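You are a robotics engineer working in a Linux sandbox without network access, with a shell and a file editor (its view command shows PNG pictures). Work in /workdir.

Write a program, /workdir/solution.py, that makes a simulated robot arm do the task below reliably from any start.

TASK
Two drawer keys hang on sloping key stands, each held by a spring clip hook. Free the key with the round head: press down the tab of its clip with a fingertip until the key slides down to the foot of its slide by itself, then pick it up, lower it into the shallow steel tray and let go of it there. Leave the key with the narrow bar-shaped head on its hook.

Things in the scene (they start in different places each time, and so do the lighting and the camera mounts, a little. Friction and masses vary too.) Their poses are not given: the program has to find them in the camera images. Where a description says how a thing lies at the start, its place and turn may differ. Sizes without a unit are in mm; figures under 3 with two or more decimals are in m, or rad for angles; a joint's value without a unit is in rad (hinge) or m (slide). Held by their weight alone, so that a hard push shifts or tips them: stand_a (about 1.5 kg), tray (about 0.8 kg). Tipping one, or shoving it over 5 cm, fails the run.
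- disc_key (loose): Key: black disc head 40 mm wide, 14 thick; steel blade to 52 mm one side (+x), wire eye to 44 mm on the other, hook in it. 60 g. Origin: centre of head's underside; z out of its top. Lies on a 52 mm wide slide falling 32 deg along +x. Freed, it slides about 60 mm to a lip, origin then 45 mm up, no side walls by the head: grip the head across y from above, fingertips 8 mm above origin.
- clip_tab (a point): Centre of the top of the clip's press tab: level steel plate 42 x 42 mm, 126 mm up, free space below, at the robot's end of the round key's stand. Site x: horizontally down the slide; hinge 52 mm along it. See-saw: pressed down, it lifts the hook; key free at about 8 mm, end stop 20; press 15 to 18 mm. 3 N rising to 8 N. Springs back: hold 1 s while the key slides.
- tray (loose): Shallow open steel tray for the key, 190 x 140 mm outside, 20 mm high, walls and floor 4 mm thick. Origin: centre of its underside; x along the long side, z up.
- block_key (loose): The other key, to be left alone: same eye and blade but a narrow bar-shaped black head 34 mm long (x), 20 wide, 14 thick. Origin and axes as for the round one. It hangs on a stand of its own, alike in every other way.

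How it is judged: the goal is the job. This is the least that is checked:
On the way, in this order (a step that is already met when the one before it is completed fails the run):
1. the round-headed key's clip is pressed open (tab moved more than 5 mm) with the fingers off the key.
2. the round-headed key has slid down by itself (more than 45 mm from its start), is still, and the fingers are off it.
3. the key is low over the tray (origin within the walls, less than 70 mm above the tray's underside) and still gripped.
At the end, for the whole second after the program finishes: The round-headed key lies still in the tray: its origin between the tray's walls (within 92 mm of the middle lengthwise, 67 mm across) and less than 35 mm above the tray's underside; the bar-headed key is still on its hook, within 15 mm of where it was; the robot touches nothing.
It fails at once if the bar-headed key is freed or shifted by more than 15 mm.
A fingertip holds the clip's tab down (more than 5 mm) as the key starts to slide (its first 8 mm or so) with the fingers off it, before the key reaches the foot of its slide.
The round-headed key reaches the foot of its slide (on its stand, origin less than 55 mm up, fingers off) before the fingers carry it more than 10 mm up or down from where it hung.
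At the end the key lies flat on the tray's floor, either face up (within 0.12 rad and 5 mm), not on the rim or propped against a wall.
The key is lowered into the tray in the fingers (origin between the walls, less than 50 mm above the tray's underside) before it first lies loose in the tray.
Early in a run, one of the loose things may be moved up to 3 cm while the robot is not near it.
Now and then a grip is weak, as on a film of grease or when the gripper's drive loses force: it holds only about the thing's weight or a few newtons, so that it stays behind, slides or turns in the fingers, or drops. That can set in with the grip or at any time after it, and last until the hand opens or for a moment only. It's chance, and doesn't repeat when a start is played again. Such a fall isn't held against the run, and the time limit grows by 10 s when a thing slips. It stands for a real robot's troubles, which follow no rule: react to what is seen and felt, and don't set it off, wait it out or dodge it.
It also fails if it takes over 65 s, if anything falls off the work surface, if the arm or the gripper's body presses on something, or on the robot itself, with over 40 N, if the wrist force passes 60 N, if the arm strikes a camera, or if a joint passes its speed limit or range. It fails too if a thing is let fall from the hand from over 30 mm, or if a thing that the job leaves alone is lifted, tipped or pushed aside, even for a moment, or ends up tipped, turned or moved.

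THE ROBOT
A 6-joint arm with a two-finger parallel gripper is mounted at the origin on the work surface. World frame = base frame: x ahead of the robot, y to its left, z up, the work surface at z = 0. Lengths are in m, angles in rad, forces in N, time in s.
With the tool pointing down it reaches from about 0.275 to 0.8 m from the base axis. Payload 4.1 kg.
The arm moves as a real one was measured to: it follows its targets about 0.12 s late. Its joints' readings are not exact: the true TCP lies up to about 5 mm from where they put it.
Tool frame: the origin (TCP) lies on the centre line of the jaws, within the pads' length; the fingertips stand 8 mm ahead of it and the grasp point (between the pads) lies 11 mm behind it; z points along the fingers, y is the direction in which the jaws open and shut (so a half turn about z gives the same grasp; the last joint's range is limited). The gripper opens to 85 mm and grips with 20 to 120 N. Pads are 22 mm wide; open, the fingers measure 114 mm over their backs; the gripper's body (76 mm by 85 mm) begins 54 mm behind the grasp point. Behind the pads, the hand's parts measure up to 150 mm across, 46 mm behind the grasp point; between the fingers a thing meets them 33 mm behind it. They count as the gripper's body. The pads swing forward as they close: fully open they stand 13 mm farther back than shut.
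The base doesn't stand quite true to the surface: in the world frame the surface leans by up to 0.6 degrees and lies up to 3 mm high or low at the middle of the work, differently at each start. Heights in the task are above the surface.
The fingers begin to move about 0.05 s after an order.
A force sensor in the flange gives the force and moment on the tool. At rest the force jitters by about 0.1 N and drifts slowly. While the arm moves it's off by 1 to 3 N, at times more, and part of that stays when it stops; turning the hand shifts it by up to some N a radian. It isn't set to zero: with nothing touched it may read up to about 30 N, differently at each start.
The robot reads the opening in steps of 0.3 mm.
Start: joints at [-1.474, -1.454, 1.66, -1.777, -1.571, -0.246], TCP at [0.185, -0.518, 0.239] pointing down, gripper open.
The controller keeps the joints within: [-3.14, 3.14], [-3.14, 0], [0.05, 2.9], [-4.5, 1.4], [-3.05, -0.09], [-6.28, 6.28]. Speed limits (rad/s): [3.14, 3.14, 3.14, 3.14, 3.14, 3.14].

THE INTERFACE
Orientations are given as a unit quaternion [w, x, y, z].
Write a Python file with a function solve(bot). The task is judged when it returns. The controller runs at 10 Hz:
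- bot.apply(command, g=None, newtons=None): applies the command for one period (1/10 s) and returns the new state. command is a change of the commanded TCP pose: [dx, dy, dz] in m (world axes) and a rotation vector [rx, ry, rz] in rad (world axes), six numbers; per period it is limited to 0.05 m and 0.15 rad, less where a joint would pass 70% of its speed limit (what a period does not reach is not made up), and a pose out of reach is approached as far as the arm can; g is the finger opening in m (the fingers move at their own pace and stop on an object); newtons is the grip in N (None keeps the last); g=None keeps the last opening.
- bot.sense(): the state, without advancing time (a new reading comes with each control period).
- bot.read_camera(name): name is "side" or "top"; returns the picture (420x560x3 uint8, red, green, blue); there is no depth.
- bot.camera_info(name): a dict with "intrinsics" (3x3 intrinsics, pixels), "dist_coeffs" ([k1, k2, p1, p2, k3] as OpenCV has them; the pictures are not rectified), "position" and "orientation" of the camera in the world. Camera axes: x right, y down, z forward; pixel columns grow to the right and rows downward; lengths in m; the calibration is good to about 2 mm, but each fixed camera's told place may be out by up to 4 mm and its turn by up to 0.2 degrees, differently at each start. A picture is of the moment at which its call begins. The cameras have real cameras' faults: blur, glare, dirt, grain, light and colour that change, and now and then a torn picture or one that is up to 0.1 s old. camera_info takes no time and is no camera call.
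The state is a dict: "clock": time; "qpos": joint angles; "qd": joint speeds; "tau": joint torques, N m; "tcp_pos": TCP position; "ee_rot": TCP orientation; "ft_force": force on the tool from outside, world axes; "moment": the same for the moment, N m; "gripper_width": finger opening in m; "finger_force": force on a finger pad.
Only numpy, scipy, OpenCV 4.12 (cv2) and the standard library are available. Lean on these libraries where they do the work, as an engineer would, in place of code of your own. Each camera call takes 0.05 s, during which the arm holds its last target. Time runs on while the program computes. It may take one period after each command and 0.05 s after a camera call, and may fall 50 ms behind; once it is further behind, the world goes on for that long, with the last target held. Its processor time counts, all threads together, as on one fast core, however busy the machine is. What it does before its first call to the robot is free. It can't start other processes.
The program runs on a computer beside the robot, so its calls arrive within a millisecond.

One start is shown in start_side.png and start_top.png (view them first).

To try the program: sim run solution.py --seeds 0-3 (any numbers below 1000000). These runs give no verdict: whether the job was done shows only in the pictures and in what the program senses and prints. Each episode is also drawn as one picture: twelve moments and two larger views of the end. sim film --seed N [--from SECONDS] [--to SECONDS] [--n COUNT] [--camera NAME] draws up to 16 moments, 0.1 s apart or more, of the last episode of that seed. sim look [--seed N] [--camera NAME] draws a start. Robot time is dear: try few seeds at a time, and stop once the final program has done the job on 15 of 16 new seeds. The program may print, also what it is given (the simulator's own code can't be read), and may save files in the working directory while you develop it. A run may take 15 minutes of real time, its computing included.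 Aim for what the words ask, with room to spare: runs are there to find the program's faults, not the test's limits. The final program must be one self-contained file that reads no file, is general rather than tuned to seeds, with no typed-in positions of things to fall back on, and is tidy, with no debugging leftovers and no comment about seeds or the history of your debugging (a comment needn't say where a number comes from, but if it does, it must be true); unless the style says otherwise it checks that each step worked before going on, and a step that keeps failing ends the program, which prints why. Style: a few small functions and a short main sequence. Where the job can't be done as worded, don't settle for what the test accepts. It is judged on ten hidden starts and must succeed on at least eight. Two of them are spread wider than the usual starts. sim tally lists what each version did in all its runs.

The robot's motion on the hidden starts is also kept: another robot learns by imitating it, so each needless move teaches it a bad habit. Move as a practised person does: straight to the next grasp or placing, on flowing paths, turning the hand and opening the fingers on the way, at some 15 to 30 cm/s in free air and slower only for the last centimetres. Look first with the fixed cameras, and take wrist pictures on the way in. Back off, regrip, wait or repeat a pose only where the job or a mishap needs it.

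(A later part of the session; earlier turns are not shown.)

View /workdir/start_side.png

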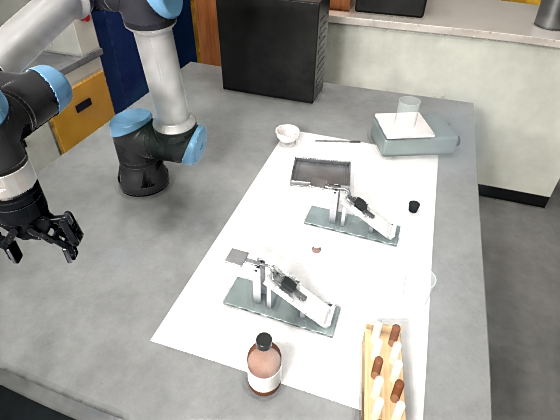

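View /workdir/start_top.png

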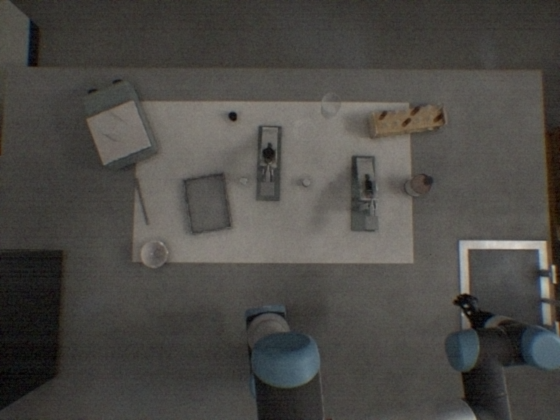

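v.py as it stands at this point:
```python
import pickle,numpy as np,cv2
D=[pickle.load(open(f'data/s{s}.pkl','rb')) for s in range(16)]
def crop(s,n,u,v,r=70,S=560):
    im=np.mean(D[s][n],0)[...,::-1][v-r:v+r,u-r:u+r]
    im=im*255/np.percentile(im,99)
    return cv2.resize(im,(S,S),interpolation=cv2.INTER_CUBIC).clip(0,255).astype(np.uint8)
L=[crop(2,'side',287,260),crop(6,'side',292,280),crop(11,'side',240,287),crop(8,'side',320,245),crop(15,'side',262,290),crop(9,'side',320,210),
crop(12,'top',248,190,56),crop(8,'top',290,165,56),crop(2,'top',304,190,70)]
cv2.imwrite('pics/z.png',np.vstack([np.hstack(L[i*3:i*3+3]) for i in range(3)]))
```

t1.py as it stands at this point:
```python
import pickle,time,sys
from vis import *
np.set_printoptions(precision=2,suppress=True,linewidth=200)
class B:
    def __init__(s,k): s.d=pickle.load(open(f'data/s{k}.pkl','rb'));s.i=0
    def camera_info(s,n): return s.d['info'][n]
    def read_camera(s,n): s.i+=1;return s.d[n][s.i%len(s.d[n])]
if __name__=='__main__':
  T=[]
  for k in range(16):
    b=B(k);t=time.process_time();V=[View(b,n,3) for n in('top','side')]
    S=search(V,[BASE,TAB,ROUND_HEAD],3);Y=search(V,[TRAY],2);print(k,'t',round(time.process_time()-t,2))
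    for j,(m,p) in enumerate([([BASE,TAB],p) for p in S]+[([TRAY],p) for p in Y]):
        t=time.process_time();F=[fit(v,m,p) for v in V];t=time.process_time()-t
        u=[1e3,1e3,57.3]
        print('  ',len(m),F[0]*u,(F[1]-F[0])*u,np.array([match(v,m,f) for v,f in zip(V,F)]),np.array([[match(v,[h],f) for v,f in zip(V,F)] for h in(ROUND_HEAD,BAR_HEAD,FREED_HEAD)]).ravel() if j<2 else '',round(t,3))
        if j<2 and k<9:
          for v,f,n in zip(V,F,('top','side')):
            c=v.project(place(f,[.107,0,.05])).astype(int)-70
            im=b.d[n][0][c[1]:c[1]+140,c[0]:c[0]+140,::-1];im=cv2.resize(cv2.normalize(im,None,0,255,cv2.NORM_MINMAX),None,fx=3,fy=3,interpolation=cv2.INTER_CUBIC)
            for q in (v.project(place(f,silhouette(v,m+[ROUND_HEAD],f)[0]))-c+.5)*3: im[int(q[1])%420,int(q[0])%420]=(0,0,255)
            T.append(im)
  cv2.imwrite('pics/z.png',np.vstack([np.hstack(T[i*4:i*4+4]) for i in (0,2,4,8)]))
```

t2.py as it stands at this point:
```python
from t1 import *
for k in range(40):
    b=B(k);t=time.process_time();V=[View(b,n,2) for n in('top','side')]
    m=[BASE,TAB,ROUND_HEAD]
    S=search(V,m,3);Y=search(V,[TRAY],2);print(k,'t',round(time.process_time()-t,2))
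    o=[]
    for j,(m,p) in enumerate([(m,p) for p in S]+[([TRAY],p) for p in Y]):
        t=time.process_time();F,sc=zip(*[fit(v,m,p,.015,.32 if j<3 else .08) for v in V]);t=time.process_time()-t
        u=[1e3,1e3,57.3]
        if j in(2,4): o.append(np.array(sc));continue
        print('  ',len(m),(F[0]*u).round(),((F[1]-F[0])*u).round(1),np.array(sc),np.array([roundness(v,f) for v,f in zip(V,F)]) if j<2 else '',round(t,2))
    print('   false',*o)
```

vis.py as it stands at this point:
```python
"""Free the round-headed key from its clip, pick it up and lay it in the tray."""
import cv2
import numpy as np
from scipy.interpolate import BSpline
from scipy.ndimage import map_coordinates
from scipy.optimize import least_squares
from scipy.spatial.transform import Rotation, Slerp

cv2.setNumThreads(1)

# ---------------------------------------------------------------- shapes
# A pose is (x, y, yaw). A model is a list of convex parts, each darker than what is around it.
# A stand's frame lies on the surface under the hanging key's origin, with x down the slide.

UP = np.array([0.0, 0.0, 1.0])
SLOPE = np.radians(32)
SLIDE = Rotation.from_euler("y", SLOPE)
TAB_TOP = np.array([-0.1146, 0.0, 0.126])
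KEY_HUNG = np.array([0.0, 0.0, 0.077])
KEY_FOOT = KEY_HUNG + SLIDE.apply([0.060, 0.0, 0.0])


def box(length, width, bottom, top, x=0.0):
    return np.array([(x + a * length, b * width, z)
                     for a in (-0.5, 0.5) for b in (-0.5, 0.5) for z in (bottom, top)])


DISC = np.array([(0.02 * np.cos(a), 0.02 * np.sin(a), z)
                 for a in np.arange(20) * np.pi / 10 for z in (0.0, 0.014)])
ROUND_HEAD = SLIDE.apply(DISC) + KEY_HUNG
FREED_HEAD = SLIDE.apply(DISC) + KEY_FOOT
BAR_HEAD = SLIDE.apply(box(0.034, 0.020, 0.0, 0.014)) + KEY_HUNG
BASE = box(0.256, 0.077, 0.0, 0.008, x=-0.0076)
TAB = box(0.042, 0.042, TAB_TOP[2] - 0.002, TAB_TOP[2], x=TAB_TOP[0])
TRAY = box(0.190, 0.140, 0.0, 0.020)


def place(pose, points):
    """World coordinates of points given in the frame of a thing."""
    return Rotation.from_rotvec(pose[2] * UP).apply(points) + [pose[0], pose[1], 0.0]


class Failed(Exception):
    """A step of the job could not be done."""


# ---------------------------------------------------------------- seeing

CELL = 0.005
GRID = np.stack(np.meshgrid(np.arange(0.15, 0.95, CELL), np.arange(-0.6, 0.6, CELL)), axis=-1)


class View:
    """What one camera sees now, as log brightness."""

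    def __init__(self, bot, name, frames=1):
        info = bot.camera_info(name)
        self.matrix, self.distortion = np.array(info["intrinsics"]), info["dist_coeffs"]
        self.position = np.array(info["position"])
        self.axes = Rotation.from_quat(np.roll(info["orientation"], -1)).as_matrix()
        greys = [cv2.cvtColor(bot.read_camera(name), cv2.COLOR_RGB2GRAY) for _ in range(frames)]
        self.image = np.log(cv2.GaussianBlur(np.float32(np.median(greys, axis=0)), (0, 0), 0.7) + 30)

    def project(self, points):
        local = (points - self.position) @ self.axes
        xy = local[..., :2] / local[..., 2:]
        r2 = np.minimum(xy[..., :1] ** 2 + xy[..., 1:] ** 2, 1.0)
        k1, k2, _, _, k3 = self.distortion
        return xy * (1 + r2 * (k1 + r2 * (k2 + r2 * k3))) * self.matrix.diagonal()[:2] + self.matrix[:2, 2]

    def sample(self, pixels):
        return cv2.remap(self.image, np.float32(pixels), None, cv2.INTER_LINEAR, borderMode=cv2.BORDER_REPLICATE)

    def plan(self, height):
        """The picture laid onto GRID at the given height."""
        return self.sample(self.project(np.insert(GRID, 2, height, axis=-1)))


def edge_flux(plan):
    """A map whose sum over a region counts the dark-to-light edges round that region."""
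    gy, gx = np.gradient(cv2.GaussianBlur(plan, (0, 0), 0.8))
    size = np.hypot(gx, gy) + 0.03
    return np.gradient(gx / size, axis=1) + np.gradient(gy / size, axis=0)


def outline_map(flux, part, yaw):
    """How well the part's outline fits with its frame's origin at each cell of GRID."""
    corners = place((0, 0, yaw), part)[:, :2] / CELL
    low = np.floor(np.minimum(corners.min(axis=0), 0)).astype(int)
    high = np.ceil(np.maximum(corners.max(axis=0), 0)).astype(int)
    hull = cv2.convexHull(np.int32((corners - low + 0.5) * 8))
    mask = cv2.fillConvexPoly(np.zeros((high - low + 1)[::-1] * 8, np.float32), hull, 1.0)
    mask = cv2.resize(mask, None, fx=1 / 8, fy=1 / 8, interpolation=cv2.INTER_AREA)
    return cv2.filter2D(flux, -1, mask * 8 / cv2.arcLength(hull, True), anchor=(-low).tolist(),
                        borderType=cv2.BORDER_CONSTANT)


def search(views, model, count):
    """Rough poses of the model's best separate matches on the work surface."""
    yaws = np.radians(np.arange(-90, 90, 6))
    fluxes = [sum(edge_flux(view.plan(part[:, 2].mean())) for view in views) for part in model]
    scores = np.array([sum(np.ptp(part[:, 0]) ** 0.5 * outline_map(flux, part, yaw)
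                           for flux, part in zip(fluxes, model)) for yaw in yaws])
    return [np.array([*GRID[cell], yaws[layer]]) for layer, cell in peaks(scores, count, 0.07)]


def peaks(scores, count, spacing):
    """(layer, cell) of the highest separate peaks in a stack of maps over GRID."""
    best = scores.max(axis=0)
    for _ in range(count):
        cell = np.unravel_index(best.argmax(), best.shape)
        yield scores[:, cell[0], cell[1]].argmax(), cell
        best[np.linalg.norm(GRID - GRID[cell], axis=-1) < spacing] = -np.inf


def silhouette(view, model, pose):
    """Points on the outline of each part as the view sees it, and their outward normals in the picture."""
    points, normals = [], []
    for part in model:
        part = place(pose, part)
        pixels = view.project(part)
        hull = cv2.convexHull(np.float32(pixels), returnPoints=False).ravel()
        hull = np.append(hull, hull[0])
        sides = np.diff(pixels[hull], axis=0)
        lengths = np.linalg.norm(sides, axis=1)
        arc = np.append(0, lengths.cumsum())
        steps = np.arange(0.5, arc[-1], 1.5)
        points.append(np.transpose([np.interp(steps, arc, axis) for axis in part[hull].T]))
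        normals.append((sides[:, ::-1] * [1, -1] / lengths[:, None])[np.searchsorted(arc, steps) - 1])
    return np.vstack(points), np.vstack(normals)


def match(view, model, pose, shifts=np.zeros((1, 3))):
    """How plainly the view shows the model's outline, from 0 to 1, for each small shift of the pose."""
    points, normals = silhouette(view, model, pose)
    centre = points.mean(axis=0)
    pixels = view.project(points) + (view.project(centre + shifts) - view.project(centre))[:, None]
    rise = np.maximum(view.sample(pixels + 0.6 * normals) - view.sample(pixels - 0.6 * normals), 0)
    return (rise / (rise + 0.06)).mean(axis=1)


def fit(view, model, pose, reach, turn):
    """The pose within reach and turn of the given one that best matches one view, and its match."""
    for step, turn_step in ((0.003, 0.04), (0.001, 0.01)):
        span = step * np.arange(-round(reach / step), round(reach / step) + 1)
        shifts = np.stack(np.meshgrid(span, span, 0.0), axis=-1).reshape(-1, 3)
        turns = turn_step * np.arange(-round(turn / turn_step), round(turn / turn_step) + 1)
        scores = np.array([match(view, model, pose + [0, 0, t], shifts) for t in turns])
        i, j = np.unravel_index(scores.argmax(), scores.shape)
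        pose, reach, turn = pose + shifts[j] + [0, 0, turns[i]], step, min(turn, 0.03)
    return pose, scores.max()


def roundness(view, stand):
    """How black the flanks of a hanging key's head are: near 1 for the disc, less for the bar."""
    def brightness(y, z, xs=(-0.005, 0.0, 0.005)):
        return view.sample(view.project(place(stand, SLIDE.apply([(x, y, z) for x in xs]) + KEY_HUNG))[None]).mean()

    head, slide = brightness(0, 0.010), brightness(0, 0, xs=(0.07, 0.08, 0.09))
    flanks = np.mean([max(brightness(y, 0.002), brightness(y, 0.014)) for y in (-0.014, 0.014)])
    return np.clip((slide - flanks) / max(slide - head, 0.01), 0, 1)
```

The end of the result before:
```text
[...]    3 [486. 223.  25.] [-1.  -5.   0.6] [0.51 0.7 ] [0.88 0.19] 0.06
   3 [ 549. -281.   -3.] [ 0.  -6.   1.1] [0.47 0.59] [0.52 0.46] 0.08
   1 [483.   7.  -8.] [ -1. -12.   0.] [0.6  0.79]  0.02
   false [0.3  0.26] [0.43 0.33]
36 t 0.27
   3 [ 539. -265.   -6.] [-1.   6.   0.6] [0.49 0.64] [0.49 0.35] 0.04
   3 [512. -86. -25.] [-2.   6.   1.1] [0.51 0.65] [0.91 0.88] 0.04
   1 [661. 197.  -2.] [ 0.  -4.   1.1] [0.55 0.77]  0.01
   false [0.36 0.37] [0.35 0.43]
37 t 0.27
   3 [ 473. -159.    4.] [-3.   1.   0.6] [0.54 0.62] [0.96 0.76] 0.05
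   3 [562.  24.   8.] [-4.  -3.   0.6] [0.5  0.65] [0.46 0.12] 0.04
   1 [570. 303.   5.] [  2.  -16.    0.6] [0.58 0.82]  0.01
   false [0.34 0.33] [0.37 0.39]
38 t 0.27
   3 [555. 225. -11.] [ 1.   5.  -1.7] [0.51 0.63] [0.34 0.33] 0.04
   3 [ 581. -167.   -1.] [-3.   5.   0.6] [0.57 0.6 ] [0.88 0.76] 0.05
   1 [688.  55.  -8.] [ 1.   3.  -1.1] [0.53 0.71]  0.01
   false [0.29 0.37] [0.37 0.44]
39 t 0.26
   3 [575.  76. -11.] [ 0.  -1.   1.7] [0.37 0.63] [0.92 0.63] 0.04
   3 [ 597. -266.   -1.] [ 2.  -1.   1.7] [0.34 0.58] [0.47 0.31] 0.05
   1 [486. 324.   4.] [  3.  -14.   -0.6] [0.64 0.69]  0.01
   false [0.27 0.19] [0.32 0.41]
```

```bash
cd /workdir; cat > v.py <<'E'
import pickle,numpy as np,cv2,sys
L=[]
for s in sys.argv[1:]:
    d=pickle.load(open(f'data/s{s}.pkl','rb'))
    L.append(np.hstack([cv2.resize(cv2.normalize(d[n][1][y:y+210,x:x+330,::-1],None,0,255,cv2.NORM_MINMAX),None,fx=2.5,fy=2.5,interpolation=cv2.INTER_CUBIC) for n,x,y in(('top',110,70),('side',140,110))]))
cv2.imwrite('pics/z.png',np.vstack(L))
E
python3 v.py 6 22 31
```

View /workdir/pics/z.png

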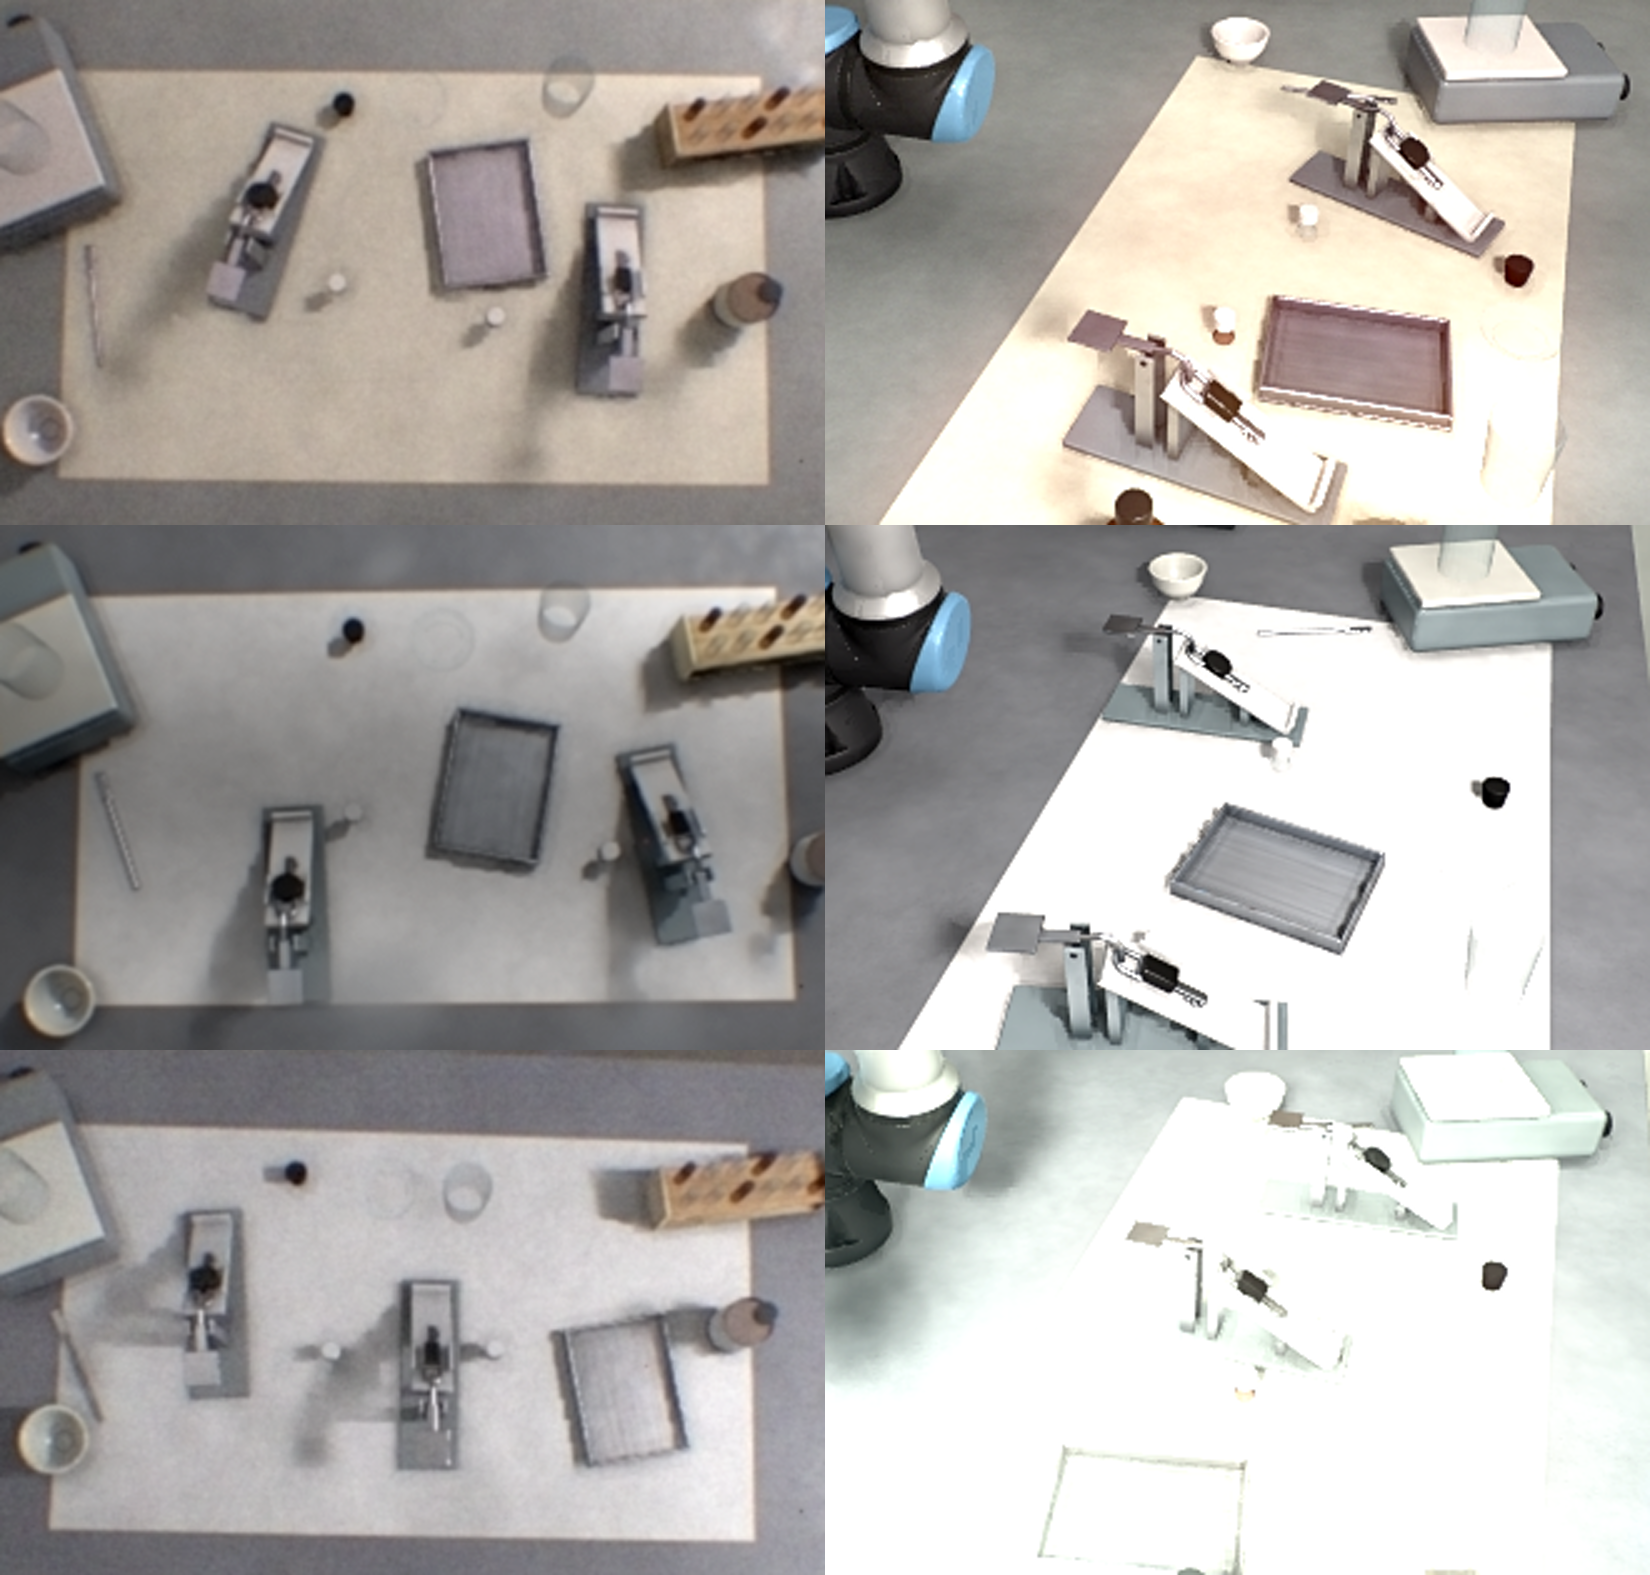

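```bash
cd /workdir; python3 - <<'E'
s=open('vis.py').read()
a=s.index("DISC = ");b=s.index("def place")
s=s[:a]+'''def on_slide(points, key=KEY_HUNG):
    return SLIDE.apply(points) + key


DISC = np.array([(0.02 * np.cos(a), 0.02 * np.sin(a), z)
                 for a in np.arange(20) * np.pi / 10 for z in (0.0, 0.014)])
ROUND_HEAD = Part(on_slide(DISC), DARK, 48)
FREED_HEAD = Part(on_slide(DISC, KEY_FOOT), DARK, 48)
BAR_HEAD = Part(on_slide(box(0.034, 0.020, 0.0, 0.014)), DARK, 32)
STAND = [Part(box(0.256, 0.077, 0.0, 0.008, x=-0.0076), DARK, 100),
         Part(box(0.042, 0.042, TAB_TOP[2] - 0.002, TAB_TOP[2], x=TAB_TOP[0]), DARK, 24),
         Part(on_slide(box(0.170, 0.052, -0.004, 0.004, x=0.037)), LIGHT, 48)]
TRAY = [Part(box(0.190, 0.140, 0.0, 0.020), DARK, 120)]


'''+s[b:]
s=s.replace("UP = np","Part = namedtuple(\"Part\", \"corners shade samples\")\nDARK, LIGHT = 1, -1\nUP = np").replace("import cv2","from collections import namedtuple\n\nimport cv2")
a=s.index("def edge_flux");b=s.index("def peaks")
s=s[:a]+'''def outline(part, pose, project):
    """Points on the part's outline under a projection, and their dark-to-light normals in it."""
    corners = place(pose, part.corners)
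    flat = project(corners)
    hull = cv2.convexHull(np.float32(flat), returnPoints=False).ravel()
    hull = np.append(hull, hull[0])
    sides = np.diff(flat[hull], axis=0)
    lengths = np.linalg.norm(sides, axis=1)
    arc = np.append(0, lengths.cumsum())
    steps = (np.arange(part.samples) + 0.5) * arc[-1] / part.samples
    points = np.transpose([np.interp(steps, arc, axis) for axis in corners[hull].T])
    return points, part.shade * (sides[:, ::-1] * [1, -1] / lengths[:, None])[np.searchsorted(arc, steps) - 1]


def edge_maps(view, height):
    """For each of DIRECTIONS, a map over GRID of nearby edges that brighten that way."""
    slope = np.stack(np.gradient(view.plan(height))[::-1], axis=-1)
    size = np.linalg.norm(slope, axis=-1) + 1e-6
    facing = np.square(np.square(np.maximum(np.tensordot(DIRECTIONS, slope, (1, 2)) / size, 0)))
    return np.array([cv2.dilate(layer, None) for layer in facing * (size / (size + 0.04))])


def outline_map(maps, part, yaw):
    """How well the part's outline fits with its frame's origin at each cell of GRID."""
    points, normals = outline(part, (0, 0, yaw), lambda corners: corners[:, :2] / CELL)
    return sum(np.roll(maps[(DIRECTIONS @ normal).argmax()], -np.rint(point[1::-1] / CELL).astype(int), (0, 1))
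               for point, normal in zip(points[::3], normals[::3]))


def search(views, model, count):
    """Rough poses of the model's best separate matches on the work surface."""
    yaws = np.radians(np.arange(-90, 90, 6))
    scores = 0
    for part in model:
        maps = sum(edge_maps(view, part.corners[:, 2].mean()) for view in views)
        scores = scores + np.array([outline_map(maps, part, yaw) for yaw in yaws])
    return [np.array([*GRID[cell], yaws[layer]]) for layer, cell in peaks(scores, count, 0.07)]


'''+s[b:]
a=s.index("def silhouette");b=s.index("def match")
s=s[:a]+s[b:]
s=s.replace("= silhouette(view, model, pose)","= map(np.vstack, zip(*(outline(part, pose, view.project) for part in model)))")
s=s.replace("CELL = 0.005\n","CELL = 0.005\nDIRECTIONS = np.float32([(np.cos(a), np.sin(a)) for a in np.arange(16) * np.pi / 8])\n").replace("rise + 0.06","rise + 0.1").replace("(-0.014, 0.014)","(-0.013, 0.013)")
open('vis.py','w').write(s)
E
cat > t2.py <<'E'
from t1 import *
for k in range(40):
    b=B(k);t=time.process_time();V=[View(b,n,2) for n in('top','side')]
    m=STAND+[ROUND_HEAD,BAR_HEAD]
    S=search(V,STAND[:2]+[ROUND_HEAD],3);Y=search(V,TRAY,2);t0=time.process_time()-t
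    o=[];print(k,round(t0,2),end=' ')
    for j,(m,p) in enumerate([(m,p) for p in S]+[(TRAY,p) for p in Y]):
        F,sc=zip(*[fit(v,m,p,.018,.16 if j<3 else .08) for v in V])
        u=[1e3,1e3,57.3]
        if j in(2,4): print('F%.2f'%np.mean(sc),end=' | ');continue
        print('%3d %3d %4.1f'%tuple((F[1]-F[0])*u),'c%2d'%(abs(F[0]-p)[2]*57),'%.2f'%np.mean(sc),*(['r']+['%.2f'%roundness(v,f) for v,f in zip(V,F)]+['%5.2f'%(fit(v,[ROUND_HEAD],f,.001,0)[1]-fit(v,[BAR_HEAD],f,.001,0)[1]) for v,f in zip(V,F)] if j<2 else []),end=' | ')
    print()
E
python3 t2.py
```

```text
0 1.1  -7   7 -2.9 c 2 0.52 r 0.85 0.77  0.08 -0.03 |  -7   2  0.6 c 2 0.41 r 0.74 0.22  0.01 -0.20 | F0.23 |  -2  -7  0.0 c 0 0.63 | F0.33 | 
1 1.17   4 -10 -0.0 c 1 0.49 r 0.96 0.92  0.21  0.02 |   4 -11 -1.1 c 1 0.46 r 0.31 0.31 -0.19 -0.22 | F0.24 |   9 -14  0.0 c 0 0.50 | F0.33 | 
2 1.13  -2  -4  0.6 c 3 0.51 r 0.49 0.29 -0.02 -0.25 |  -1  -4  1.1 c 2 0.49 r 0.93 0.99  0.12  0.07 | F0.28 |  -1   4  0.0 c 1 0.56 | F0.29 | 
3 1.17   1  -4  1.1 c 1 0.53 r 0.92 0.45  0.19 -0.10 |   3  -7 -0.6 c 0 0.50 r 0.44 0.16 -0.04 -0.23 | F0.22 |   3 -10  2.3 c 0 0.59 | F0.36 | 
4 1.18   0   0  0.6 c 0 0.49 r 0.89 0.84  0.13  0.13 |  -1  -1 -0.6 c 0 0.50 r 0.46 0.39 -0.11 -0.20 | F0.28 |   0  -1  0.0 c 0 0.58 | F0.33 | 
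5 1.18  -4   5 -1.1 c 1 0.51 r 0.89 0.52  0.11 -0.09 |   0  -4  0.0 c 3 0.44 r 0.45 0.29 -0.09 -0.24 | F0.21 |   4  -5 -0.6 c 0 0.55 | F0.28 | 
6 1.19   3   5 -1.7 c 2 0.52 r 0.93 0.67  0.12 -0.07 |  -2   4  0.0 c 2 0.46 r 0.44 0.22 -0.12 -0.29 | F0.27 |   4  -6 -1.1 c 2 0.54 | F0.32 | 
7 0.71  -2   0  0.6 c 3 0.46 r 0.49 0.20 -0.08 -0.25 |  -2   5  0.0 c 2 0.48 r 0.91 0.45  0.14 -0.09 | F0.20 |   1  -5  0.6 c 0 0.54 | F0.28 | 
8 0.7  -1  -7 -0.6 c 0 0.49 r 0.94 0.82  0.14  0.04 |   1  -9 -0.6 c 1 0.52 r 0.46 0.19 -0.02 -0.19 | F0.23 |   1 -14 -1.1 c 0 0.52 | F0.28 | 
9 0.82  -9  -3  0.0 c 2 0.50 r 0.40 0.12 -0.14 -0.12 |  -9  -2 -1.7 c 2 0.54 r 0.92 0.48  0.15 -0.08 | F0.22 |  -4 -11  0.6 c 1 0.52 | F0.37 | 
10 0.75  -3   6  0.0 c 0 0.53 r 0.46 0.29 -0.10 -0.25 |  -4  12 -2.3 c 2 0.52 r 0.92 0.76  0.14 -0.02 | F0.24 |   1  -6  0.6 c 4 0.54 | F0.29 | 
11 1.07   4   0 -1.1 c 2 0.50 r 0.64 0.43 -0.02 -0.14 |   3  -2  1.1 c 0 0.44 r 0.94 0.93  0.13  0.23 | F0.23 |   5 -10  0.0 c 0 0.44 | F0.22 | 
12 0.7  -6   0  1.1 c 1 0.49 r 0.24 0.35 -0.24 -0.15 |  -9   2  0.6 c 0 0.50 r 0.91 0.50  0.14 -0.08 | F0.23 |  -8  -4  0.6 c 0 0.55 | F0.37 | 
13 0.69  -8   0  1.1 c 0 0.50 r 0.51 0.56 -0.12 -0.14 |  -6   3 -2.9 c 0 0.51 r 0.90 0.59  0.13 -0.04 | F0.24 |  -5  -8  0.0 c 1 0.55 | F0.36 | 
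14 0.7   1 -12  0.6 c 1 0.47 r 0.45 0.26 -0.03 -0.28 |   0 -10  0.6 c 2 0.47 r 0.96 0.41  0.20 -0.13 | F0.21 |   4 -16  0.0 c 2 0.50 | F0.34 | 
15 0.67   1  -6 -0.6 c 2 0.53 r 0.91 0.99  0.15  0.25 |   1  -4 -2.3 c 2 0.49 r 0.47 0.15 -0.05 -0.26 | F0.25 |  -3 -10  0.0 c 2 0.52 | F0.33 | 
16 0.72   0   2 -0.6 c 1 0.55 r 0.89 0.49  0.17 -0.06 |  -2   2  0.0 c 2 0.50 r 0.33 0.21 -0.19 -0.20 | F0.23 |  -2   0  0.6 c 1 0.56 | F0.24 | 
17 0.64   4  -8  0.6 c 3 0.49 r 0.95 0.98  0.16  0.16 |   2  -1  0.0 c 2 0.49 r 0.45 0.17 -0.08 -0.18 | F0.26 |   5 -12 -0.6 c 2 0.63 | F0.32 | 
18 0.87  -3   3  0.6 c 2 0.42 r 0.90 0.93  0.12  0.23 |  -5  12 -1.1 c 0 0.47 r 0.38 0.36 -0.08 -0.13 | F0.19 |  -1   5  0.0 c 0 0.54 | F0.31 | 
19 0.88  -2  -6  0.6 c 0 0.54 r 0.94 0.94  0.18  0.16 |  -2  -1  0.6 c 1 0.51 r 0.50 0.12 -0.02 -0.20 | F0.24 |   2 -13  0.0 c 1 0.58 | F0.37 | 
20 0.71   0  -2  0.6 c 2 0.53 r 0.94 0.96  0.11  0.20 |   3  -6  0.6 c 0 0.52 r 0.50 0.13 -0.08 -0.18 | F0.27 |   2 -11  1.1 c 0 0.53 | F0.38 | 
21 0.7  -5 -10  0.0 c 1 0.54 r 0.93 0.96  0.12  0.13 |  -8  -6 -0.6 c 2 0.46 r 0.54 0.25 -0.02 -0.16 | F0.20 |  -4 -15 -0.6 c 1 0.61 | F0.34 | 
22 0.7  -2   0  0.6 c 1 0.46 r 0.51 0.15 -0.07 -0.29 |  -4   2 -1.7 c 2 0.49 r 0.89 0.52  0.12 -0.08 | F0.25 |   2  -5 -0.0 c 1 0.61 | F0.33 | 
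23 0.71  -8   1  0.0 c 1 0.51 r 0.49 0.23 -0.09 -0.29 |  -6   3  0.6 c 0 0.46 r 1.00 0.97  0.20  0.10 | F0.20 |  -6  -9 -1.1 c 2 0.52 | F0.40 | 
24 0.69   3 -16  0.0 c 2 0.55 r 0.38 0.32 -0.14 -0.25 |   2 -17  0.6 c 1 0.52 r 0.94 0.99  0.15  0.17 | F0.20 |   4 -19 -1.1 c 2 0.52 | F0.28 | 
25 0.8   5   4 -1.7 c 0 0.50 r 0.28 0.35 -0.27 -0.27 |   6   4 -1.1 c 2 0.52 r 0.89 0.52  0.13 -0.07 | F0.22 |   1   1 -0.6 c 1 0.61 | F0.35 | 
26 0.69   4  -7  0.0 c 1 0.46 r 0.43 0.18 -0.07 -0.27 |   5  -4  0.6 c 0 0.48 r 0.94 0.67  0.20 -0.09 | F0.25 |  10 -18  0.6 c 3 0.50 | F0.30 | 
27 0.67  -7   1  0.6 c 0 0.49 r 0.50 0.24 -0.10 -0.22 |  -7   2  0.6 c 0 0.45 r 0.92 1.00  0.11  0.17 | F0.22 |  -3   2  0.6 c 0 0.53 | F0.29 | 
28 1.06   0  -1  0.6 c 0 0.50 r 0.94 0.93  0.17  0.08 |   2  -3 -1.1 c 1 0.47 r 0.48 0.09 -0.04 -0.22 | F0.22 |   5 -11  0.0 c 1 0.52 | F0.34 | 
29 1.04  -2  -2  0.0 c 1 0.51 r 0.59 0.31 -0.05 -0.26 |  -3   1  0.6 c 1 0.48 r 0.94 0.99  0.12  0.26 | F0.21 |   3 -14  1.1 c 2 0.49 | F0.40 | 
30 1.07   2  -2  0.6 c 2 0.47 r 0.49 0.70 -0.09 -0.07 |   4  -4  0.0 c 1 0.54 r 0.92 0.45  0.13 -0.07 | F0.20 |   5  -5  1.1 c 2 0.49 | F0.29 | 
31 1.05 -12   1  0.6 c 1 0.38 r 0.92 0.41  0.13 -0.14 | -11  -5  0.0 c 0 0.34 r 0.51 0.26 -0.07 -0.28 | F0.16 |  -1 -17  1.7 c 1 0.32 | F0.26 | 
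32 1.23  -1  -2  0.6 c 1 0.44 r 0.97 0.74  0.13 -0.04 |   1   2  0.0 c 1 0.50 r 0.47 0.22 -0.09 -0.19 | F0.22 |   2 -10  0.0 c 1 0.54 | F0.35 | 
33 0.77   1  -8  0.0 c 1 0.50 r 0.39 0.23 -0.20 -0.24 |   2  -8 -2.3 c 2 0.53 r 0.82 0.66  0.08 -0.08 | F0.22 |   3 -11  0.0 c 1 0.63 | F0.31 | 
34 1.07   4   1  0.6 c 2 0.53 r 0.91 0.75  0.12 -0.06 |   4  -2 -0.6 c 2 0.49 r 0.35 0.15 -0.10 -0.22 | F0.25 |   9  -3 -1.1 c 1 0.60 | F0.31 | 
35 1.07  -3  -7  0.6 c 2 0.46 r 0.55 0.56 -0.07 -0.13 |  -2  -5 -0.6 c 1 0.51 r 0.93 0.25  0.18 -0.09 | F0.27 |  -1 -11  0.0 c 1 0.60 | F0.33 | 
36 0.78  -1   5  0.0 c 0 0.53 r 0.94 0.95  0.21  0.19 |  -4   6 -0.6 c 0 0.50 r 0.47 0.42 -0.03 -0.15 | F0.29 |   0  -3  1.1 c 2 0.56 | F0.35 | 
37 0.78  -3   0  0.0 c 1 0.48 r 0.98 0.87  0.18  0.00 |  -4  -4  0.0 c 2 0.49 r 0.49 0.21 -0.13 -0.27 | F0.26 |   2 -18  0.0 c 1 0.61 | F0.31 | 
38 0.85  -4   4  0.6 c 1 0.49 r 0.95 0.86  0.15  0.12 |   1   5  0.0 c 1 0.50 r 0.37 0.42 -0.12 -0.10 | F0.23 |   1   2 -0.6 c 2 0.51 | F0.33 | 
39 0.96   1  -2  0.6 c 0 0.41 r 0.49 0.39 -0.05 -0.21 |  -2   0  0.6 c 1 0.45 r 0.94 0.72  0.17 -0.02 | F0.21 |   3 -14  0.0 c 2 0.56 | F0.31 |
```

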